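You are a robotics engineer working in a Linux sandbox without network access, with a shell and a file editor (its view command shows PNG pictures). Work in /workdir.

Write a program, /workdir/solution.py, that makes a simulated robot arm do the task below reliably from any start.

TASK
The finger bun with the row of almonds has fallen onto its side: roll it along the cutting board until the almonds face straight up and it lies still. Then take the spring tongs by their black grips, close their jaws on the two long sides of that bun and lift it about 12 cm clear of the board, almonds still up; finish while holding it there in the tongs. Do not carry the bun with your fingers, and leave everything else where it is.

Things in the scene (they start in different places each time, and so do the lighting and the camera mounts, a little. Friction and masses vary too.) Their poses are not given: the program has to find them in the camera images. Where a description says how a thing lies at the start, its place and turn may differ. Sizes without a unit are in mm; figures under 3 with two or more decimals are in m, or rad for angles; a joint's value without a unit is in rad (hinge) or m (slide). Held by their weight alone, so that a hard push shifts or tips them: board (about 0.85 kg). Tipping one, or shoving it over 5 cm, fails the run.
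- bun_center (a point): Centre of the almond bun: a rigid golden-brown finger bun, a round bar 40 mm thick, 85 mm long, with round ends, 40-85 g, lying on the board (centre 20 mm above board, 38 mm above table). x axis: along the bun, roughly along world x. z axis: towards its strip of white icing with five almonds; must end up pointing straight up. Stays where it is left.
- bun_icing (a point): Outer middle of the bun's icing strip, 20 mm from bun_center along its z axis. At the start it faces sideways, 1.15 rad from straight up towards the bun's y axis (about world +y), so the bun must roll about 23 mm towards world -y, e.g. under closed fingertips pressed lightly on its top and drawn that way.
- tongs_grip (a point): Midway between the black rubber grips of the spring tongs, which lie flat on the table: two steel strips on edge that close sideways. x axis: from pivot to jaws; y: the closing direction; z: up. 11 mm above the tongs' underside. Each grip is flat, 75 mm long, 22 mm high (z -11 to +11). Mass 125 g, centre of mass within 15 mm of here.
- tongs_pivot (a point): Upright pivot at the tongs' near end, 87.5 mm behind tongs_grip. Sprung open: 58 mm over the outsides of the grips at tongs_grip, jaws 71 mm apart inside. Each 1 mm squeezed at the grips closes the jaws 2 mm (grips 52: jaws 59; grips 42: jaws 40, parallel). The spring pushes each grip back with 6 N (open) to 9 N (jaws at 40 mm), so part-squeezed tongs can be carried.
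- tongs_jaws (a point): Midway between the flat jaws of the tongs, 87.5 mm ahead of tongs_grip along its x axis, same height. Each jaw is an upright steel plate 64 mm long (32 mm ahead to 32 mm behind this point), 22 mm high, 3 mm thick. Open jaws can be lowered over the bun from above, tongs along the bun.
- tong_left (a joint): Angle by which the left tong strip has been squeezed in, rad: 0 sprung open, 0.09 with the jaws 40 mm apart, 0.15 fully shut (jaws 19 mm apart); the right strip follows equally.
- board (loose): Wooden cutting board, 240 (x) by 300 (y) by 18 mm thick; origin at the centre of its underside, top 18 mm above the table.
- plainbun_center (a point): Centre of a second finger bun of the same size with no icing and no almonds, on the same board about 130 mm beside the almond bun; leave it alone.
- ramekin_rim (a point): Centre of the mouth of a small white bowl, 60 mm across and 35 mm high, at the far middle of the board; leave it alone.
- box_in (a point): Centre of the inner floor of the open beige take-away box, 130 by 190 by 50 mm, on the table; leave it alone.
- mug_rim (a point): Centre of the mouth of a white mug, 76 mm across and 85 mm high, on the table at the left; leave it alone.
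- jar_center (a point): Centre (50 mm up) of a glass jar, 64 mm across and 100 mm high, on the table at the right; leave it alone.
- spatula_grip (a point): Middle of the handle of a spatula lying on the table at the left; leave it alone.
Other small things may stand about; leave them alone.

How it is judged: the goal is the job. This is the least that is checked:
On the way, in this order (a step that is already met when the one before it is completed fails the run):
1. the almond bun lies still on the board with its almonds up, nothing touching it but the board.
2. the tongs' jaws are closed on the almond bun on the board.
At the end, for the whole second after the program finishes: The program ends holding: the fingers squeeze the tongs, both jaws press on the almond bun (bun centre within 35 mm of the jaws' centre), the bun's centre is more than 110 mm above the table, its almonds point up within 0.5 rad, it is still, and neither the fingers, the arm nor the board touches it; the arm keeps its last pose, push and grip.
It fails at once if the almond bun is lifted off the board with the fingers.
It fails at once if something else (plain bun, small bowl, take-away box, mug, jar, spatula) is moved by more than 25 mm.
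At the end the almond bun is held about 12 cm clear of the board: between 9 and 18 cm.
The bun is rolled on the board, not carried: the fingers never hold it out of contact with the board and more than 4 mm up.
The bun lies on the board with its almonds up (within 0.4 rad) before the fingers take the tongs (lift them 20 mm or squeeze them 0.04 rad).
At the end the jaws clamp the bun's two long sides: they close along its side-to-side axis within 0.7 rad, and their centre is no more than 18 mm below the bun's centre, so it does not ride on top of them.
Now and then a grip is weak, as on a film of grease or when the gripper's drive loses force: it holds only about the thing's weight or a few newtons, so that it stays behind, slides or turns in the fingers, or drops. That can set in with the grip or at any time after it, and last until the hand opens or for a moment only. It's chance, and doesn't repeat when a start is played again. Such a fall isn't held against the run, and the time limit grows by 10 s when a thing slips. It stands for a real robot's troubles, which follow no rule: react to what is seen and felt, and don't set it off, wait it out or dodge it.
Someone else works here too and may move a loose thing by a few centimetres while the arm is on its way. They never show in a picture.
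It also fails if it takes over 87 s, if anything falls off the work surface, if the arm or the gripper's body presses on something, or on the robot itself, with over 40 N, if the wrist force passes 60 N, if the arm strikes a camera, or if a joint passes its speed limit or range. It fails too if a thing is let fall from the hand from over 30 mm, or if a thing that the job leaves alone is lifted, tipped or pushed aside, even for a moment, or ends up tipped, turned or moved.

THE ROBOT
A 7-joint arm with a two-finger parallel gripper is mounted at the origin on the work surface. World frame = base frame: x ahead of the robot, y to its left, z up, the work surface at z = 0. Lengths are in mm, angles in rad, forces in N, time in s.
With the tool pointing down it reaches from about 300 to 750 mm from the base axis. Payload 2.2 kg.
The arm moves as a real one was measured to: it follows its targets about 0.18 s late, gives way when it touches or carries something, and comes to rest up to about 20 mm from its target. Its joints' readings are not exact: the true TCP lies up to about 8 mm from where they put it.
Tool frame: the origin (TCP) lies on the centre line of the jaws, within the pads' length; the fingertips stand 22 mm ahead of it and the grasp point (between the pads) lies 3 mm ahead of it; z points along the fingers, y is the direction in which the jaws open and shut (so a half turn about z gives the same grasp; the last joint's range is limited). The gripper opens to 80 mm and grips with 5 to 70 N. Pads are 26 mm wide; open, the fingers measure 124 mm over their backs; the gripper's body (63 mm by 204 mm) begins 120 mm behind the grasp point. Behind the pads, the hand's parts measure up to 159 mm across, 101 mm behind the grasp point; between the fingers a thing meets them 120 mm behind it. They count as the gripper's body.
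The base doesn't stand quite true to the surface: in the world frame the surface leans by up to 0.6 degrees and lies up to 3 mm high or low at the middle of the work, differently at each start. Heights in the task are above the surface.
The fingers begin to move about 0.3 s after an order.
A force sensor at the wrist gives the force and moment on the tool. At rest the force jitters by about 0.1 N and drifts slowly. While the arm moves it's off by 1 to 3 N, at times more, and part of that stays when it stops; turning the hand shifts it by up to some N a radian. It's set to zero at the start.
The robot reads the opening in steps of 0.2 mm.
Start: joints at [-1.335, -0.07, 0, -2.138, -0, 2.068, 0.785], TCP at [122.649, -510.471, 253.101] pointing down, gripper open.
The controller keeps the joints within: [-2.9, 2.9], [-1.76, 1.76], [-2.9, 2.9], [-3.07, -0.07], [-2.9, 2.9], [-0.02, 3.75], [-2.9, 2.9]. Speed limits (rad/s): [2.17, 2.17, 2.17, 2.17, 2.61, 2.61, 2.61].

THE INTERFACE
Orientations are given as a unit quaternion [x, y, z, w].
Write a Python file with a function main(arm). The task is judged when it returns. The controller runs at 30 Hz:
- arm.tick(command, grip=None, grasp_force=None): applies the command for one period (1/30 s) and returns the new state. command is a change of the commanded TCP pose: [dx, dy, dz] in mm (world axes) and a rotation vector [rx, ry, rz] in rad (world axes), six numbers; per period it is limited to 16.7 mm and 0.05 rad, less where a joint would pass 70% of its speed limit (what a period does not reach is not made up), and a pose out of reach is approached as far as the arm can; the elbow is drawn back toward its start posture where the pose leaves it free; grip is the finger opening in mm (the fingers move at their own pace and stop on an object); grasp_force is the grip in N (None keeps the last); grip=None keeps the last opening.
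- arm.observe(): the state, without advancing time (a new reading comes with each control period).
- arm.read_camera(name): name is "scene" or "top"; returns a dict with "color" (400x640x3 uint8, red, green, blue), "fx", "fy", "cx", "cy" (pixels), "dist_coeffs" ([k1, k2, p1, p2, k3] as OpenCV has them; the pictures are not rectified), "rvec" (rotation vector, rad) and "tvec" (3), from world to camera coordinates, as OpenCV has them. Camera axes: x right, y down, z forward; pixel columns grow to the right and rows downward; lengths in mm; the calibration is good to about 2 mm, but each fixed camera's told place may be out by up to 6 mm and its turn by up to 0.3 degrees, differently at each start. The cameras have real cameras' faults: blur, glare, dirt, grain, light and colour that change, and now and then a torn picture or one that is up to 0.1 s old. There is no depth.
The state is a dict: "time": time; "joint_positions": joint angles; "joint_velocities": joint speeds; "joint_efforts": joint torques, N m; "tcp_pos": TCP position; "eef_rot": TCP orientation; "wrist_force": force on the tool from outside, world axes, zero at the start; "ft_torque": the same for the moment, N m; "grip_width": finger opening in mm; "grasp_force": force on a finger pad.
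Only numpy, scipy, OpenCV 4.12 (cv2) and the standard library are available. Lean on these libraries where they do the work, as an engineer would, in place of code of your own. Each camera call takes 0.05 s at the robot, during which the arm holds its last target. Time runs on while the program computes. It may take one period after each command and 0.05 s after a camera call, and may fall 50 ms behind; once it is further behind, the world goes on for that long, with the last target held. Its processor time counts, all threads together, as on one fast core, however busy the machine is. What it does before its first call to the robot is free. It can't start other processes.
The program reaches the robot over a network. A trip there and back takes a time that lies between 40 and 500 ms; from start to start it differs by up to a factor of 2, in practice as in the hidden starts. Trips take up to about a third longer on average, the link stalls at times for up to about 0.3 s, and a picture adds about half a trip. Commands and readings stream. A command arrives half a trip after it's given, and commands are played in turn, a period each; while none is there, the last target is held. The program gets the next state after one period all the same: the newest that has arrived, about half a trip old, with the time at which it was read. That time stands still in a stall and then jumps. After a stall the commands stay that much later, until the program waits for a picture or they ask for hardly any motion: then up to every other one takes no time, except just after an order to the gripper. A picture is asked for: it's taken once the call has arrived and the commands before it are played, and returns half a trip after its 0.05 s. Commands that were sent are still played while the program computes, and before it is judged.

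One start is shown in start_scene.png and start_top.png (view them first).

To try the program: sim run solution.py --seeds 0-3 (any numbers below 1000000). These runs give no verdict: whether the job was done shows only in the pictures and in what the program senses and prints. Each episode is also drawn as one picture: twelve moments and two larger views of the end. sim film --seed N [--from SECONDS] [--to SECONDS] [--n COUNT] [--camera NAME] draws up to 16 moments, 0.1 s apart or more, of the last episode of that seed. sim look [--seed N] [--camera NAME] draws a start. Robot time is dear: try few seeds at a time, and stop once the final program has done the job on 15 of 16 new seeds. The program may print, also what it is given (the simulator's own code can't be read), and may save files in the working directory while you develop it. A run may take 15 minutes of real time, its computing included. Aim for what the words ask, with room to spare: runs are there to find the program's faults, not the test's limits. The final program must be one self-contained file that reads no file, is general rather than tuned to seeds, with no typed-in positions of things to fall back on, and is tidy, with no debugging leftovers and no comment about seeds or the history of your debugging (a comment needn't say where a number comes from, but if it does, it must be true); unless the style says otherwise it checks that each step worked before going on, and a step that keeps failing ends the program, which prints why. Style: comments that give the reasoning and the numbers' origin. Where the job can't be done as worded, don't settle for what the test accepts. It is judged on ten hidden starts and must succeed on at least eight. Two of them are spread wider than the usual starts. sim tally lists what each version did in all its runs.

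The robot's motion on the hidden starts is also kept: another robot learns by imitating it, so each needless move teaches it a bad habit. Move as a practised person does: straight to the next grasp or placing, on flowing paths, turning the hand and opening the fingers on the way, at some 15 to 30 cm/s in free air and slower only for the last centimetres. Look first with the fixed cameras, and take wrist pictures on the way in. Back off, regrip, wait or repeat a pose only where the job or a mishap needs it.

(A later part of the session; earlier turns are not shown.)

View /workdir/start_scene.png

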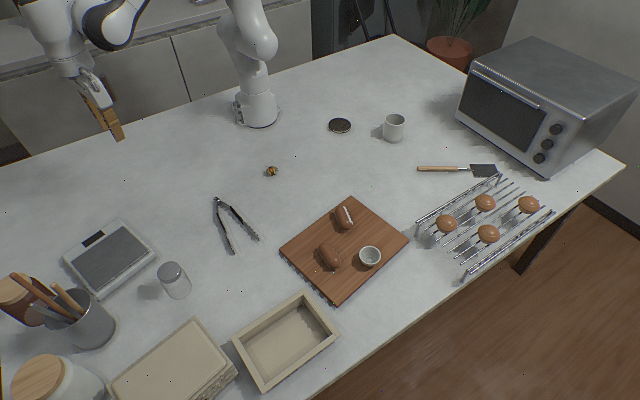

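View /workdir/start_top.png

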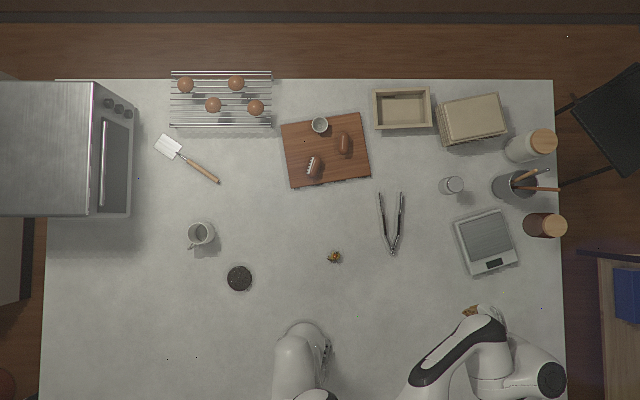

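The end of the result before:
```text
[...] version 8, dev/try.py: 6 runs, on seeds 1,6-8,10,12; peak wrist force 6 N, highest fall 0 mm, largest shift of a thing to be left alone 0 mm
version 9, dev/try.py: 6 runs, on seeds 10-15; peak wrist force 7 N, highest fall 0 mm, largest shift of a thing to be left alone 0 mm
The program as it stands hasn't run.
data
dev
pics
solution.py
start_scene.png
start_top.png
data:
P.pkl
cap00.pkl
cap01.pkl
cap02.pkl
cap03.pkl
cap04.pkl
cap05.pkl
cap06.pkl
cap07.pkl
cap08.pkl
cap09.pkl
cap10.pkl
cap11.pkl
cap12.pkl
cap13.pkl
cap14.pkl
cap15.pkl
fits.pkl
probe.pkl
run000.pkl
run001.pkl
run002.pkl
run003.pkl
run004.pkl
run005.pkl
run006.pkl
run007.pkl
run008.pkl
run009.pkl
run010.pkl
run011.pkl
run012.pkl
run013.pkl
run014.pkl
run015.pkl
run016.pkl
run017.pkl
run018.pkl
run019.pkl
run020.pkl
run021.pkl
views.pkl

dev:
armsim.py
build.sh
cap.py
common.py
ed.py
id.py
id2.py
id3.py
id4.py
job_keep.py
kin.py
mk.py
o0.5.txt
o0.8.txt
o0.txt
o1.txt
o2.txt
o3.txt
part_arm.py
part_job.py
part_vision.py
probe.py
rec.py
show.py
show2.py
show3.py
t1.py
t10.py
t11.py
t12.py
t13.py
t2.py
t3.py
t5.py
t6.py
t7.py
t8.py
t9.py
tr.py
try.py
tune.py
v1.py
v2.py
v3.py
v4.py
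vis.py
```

View /workdir/dev/pics/a.png

```bash
cd /workdir/dev; sed -n 312,328p part_vision.py; cat show2.py t11.py common.py tr.py; ls -la ../pics pics
```

```text
The path /workdir/dev/pics/a.png does not exist. Please provide a valid path.
```

```text

    def find(self):
        """Search all the arm can reach, then settle which end has the jaws."""
        _, grip, yaw = self.best(MID_REACH + TONGS_HALF_HEIGHT * UP, spread(np.pi, 0.125), 560)
        return max((self.track(grip, yaw + flip, 25, 0.1) for flip in (0, np.pi)), key=lambda found: found[0])


# =============================== Finding the board and the bowl ===============================

def match_board(pic, usable, board, turns, reach_mm):
    """Slide the board's outline over the brown pixels: (score 0..1, pose)."""
    colour = chroma(cv2.GaussianBlur(pic.rgb, (0, 0), 1.0))
    brown = colour[..., 0] - colour[..., 2]
    brown -= np.median(brown[pic.reachable() > 0])          # mostly grey table
    centre = np.r_[board[:2], BOARD_TOP]
    scale = pic.mm_per_pixel(centre)
    pixel, half = np.round(pic.project(centre)), int(225 / scale)
from common import *
import sys
from scipy.spatial.transform import Rotation as R
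ims=[]
for k in sys.argv[1:]:
    log,pics=pickle.load(open('../data/run%03d.pkl'%int(k),'rb'))
    sc=[p for p in pics[2:] if p[0]=='scene']
    for (n,c,s),dz in ((sc[-2],-55),(sc[-1],-5)):
        x=R.from_quat(s['eef_rot']).apply([1,0,0]); x*=np.sign(x[0])
        p=proj(c,s['tcp_pos']+x*80+[0,0,dz])[0]
        im=cv2.resize(cv2.getRectSubPix(c['color'],(74,74),tuple(np.round(p)+.5)),(444,444),interpolation=cv2.INTER_CUBIC)
        ims.append(np.uint8(np.clip(im*(220/np.percentile(im,99)),0,255)))
        cv2.putText(ims[-1],'%s %.1f'%(k,s['time']),(5,20),0,.7,(255,255,0),2)
while len(ims)%4: ims.append(ims[0]*0)
save('a.png',np.vstack([np.hstack(ims[i:i+4]) for i in range(0,len(ims),4)]))
from common import *
import sys
CAP=float(sys.argv[1])
exec(open('part_vision.py').read())
np.set_printoptions(precision=1,suppress=True,linewidth=220)
ims=[]
for k in (10,14,15,11,13,12,6,0,1,8,9):
    log,p=pickle.load(open('../data/run%03d.pkl'%k,'rb')); empty=Picture(p[1][1]); sc=[x for x in p[2:] if x[0]=='scene']
    out=[]
    for i,(n,f,st) in enumerate(sc):
        pic=Picture(f); Rm=Rotation.from_quat(st['eef_rot']).as_matrix(); yaw=np.arctan2(Rm[1,0],Rm[0,0]); pit=-np.arcsin(Rm[2,0])
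        if np.cos(yaw)<0: yaw+=np.pi; pit=-pit
        op=.06 if st['grip_width']>50 else 0.
        g=st['tcp_pos']+Rm[:,2]*14.5; held=30<st['grip_width']<57
        seen=np.zeros(3)
        for it in range(2): s,seen=find_fingers(pic,empty,st,seen,16,*(tongs_solids(g+seen,yaw,pit,op) if held else ()))
        out.append('%.2f %s'%(s,pic.R[:2]@seen))
        if i in (0,1,2,3) and k>5 and len(ims)<28:
            pix=np.round(pic.project(g)); im=crop(pic.rgb,pix,26); im=cv2.resize(np.uint8(np.clip(im*230/np.percentile(im,98),0,255)),None,fx=5,fy=5,interpolation=cv2.INTER_CUBIC)
            for x in (tongs_solids(g+seen,yaw,pit,op)[0] if held else [])+robot_solids(st,seen)[0]:
                cv2.polylines(im,[cv2.convexHull(np.int32((pic.project(x)-pix+26.5)*5))],True,(0,255,0))
            ims.append(im)
    print(k,*out,sep=' | ')
save('a.png',np.vstack([np.hstack(ims[i:i+7]) for i in range(0,len(ims),7)]))
import numpy as np, cv2, pickle, glob
def load(k): return pickle.load(open('/workdir/data/cap%02d.pkl'%k,'rb'))
def proj(c,P):
    K=np.array([[c['fx'],0,c['cx']],[0,c['fy'],c['cy']],[0,0,1]])
    return cv2.projectPoints(np.asarray(P,float).reshape(-1,3),c['rvec'],c['tvec'],K,c['dist_coeffs'])[0].reshape(-1,2)
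def ortho(c,z,x0,x1,y0,y1,res,img=None):
    xs=np.arange(x1,x0,-res); ys=np.arange(y1,y0,-res)
    X,Y=np.meshgrid(xs,ys,indexing='ij')
    uv=proj(c,np.stack([X,Y,np.full_like(X,z)],-1)).reshape(*X.shape,2).astype(np.float32)
    return cv2.remap(c['color'] if img is None else img,uv[...,0],uv[...,1],cv2.INTER_CUBIC)
def save(n,im): cv2.imwrite('/workdir/pics/'+n,np.ascontiguousarray(im[...,::-1]))
import pickle,sys,numpy as np
from scipy.spatial.transform import Rotation as R
np.set_printoptions(precision=1,suppress=True,linewidth=200)
log,pics=pickle.load(open('../data/run%03d.pkl'%int(sys.argv[1]),'rb'))
a,b,n=map(float,sys.argv[2:5])
for i,(p,c,g,s) in enumerate(log):
    if a<=s['time']<=b and i%n==0:
        x=R.from_quat(s['eef_rot']).apply([1,0,0])
        print('%.2f'%s['time'],p[:3],s['tcp_pos']-p[:3],'%.3f %.3f'%((np.arctan2(x[1],x[0])-p[3]+np.pi)%(2*np.pi)-np.pi,x[2]),s['wrist_force'],(s['ft_torque']*100),g,round(s['grip_width'],1),round(s['grasp_force'],1))
../pics:
total 47088
drwxr-xr-x 2 agent agent    4096 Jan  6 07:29 .
drwxr-xr-x 5 agent agent    4096 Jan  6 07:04 ..
-rw-r--r-- 1 agent agent 2809865 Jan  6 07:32 a.png
-rw-r--r-- 1 agent agent 2506271 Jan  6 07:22 b.png
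-rw-r--r-- 1 agent agent 1719378 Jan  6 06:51 film_29_2.png
-rw-r--r-- 1 agent agent 1801546 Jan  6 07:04 film_31_3.png
-rw-r--r-- 1 agent agent 1800843 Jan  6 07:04 film_31_5.png
-rw-r--r-- 1 agent agent 1801463 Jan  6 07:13 film_35_0.png
-rw-r--r-- 1 agent agent 1737721 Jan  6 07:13 film_35_12.png
-rw-r--r-- 1 agent agent 1848178 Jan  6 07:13 film_35_4.png
-rw-r--r-- 1 agent agent 1860165 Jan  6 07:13 film_35_9.png
-rw-r--r-- 1 agent agent 1782004 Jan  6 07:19 film_39_0.png
-rw-r--r-- 1 agent agent 1738124 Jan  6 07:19 film_39_12.png
-rw-r--r-- 1 agent agent 1774379 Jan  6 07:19 film_39_4.png
-rw-r--r-- 1 agent agent 1810659 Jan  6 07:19 film_39_9.png
-rw-r--r-- 1 agent agent 1826115 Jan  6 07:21 film_45_1.png
-rw-r--r-- 1 agent agent 1834815 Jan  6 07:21 film_45_10.png
-rw-r--r-- 1 agent agent 1730249 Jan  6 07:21 film_45_12.png
-rw-r--r-- 1 agent agent 1825408 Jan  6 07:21 film_45_6.png
-rw-r--r-- 1 agent agent 1690082 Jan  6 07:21 film_45_7.png
-rw-r--r-- 1 agent agent 1803797 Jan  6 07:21 film_45_8.png
-rw-r--r-- 1 agent agent 1822333 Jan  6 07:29 film_51_10.png
-rw-r--r-- 1 agent agent 1789799 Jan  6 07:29 film_51_11.png
-rw-r--r-- 1 agent agent 1724347 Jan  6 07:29 film_51_12.png
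-rw-r--r-- 1 agent agent 1784939 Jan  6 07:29 film_51_13.png
-rw-r--r-- 1 agent agent 1671437 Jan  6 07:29 film_51_14.png
-rw-r--r-- 1 agent agent 1728127 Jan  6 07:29 film_51_15.png
-rw-r--r-- 1 agent agent  383190 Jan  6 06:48 look_1.png
-rw-r--r-- 1 agent agent  491576 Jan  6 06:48 look_2.png
-rw-r--r-- 1 agent agent 1058824 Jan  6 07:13 part_0_0.png
ls: cannot access 'pics': No such file or directory
```

View /workdir/pics/a.png

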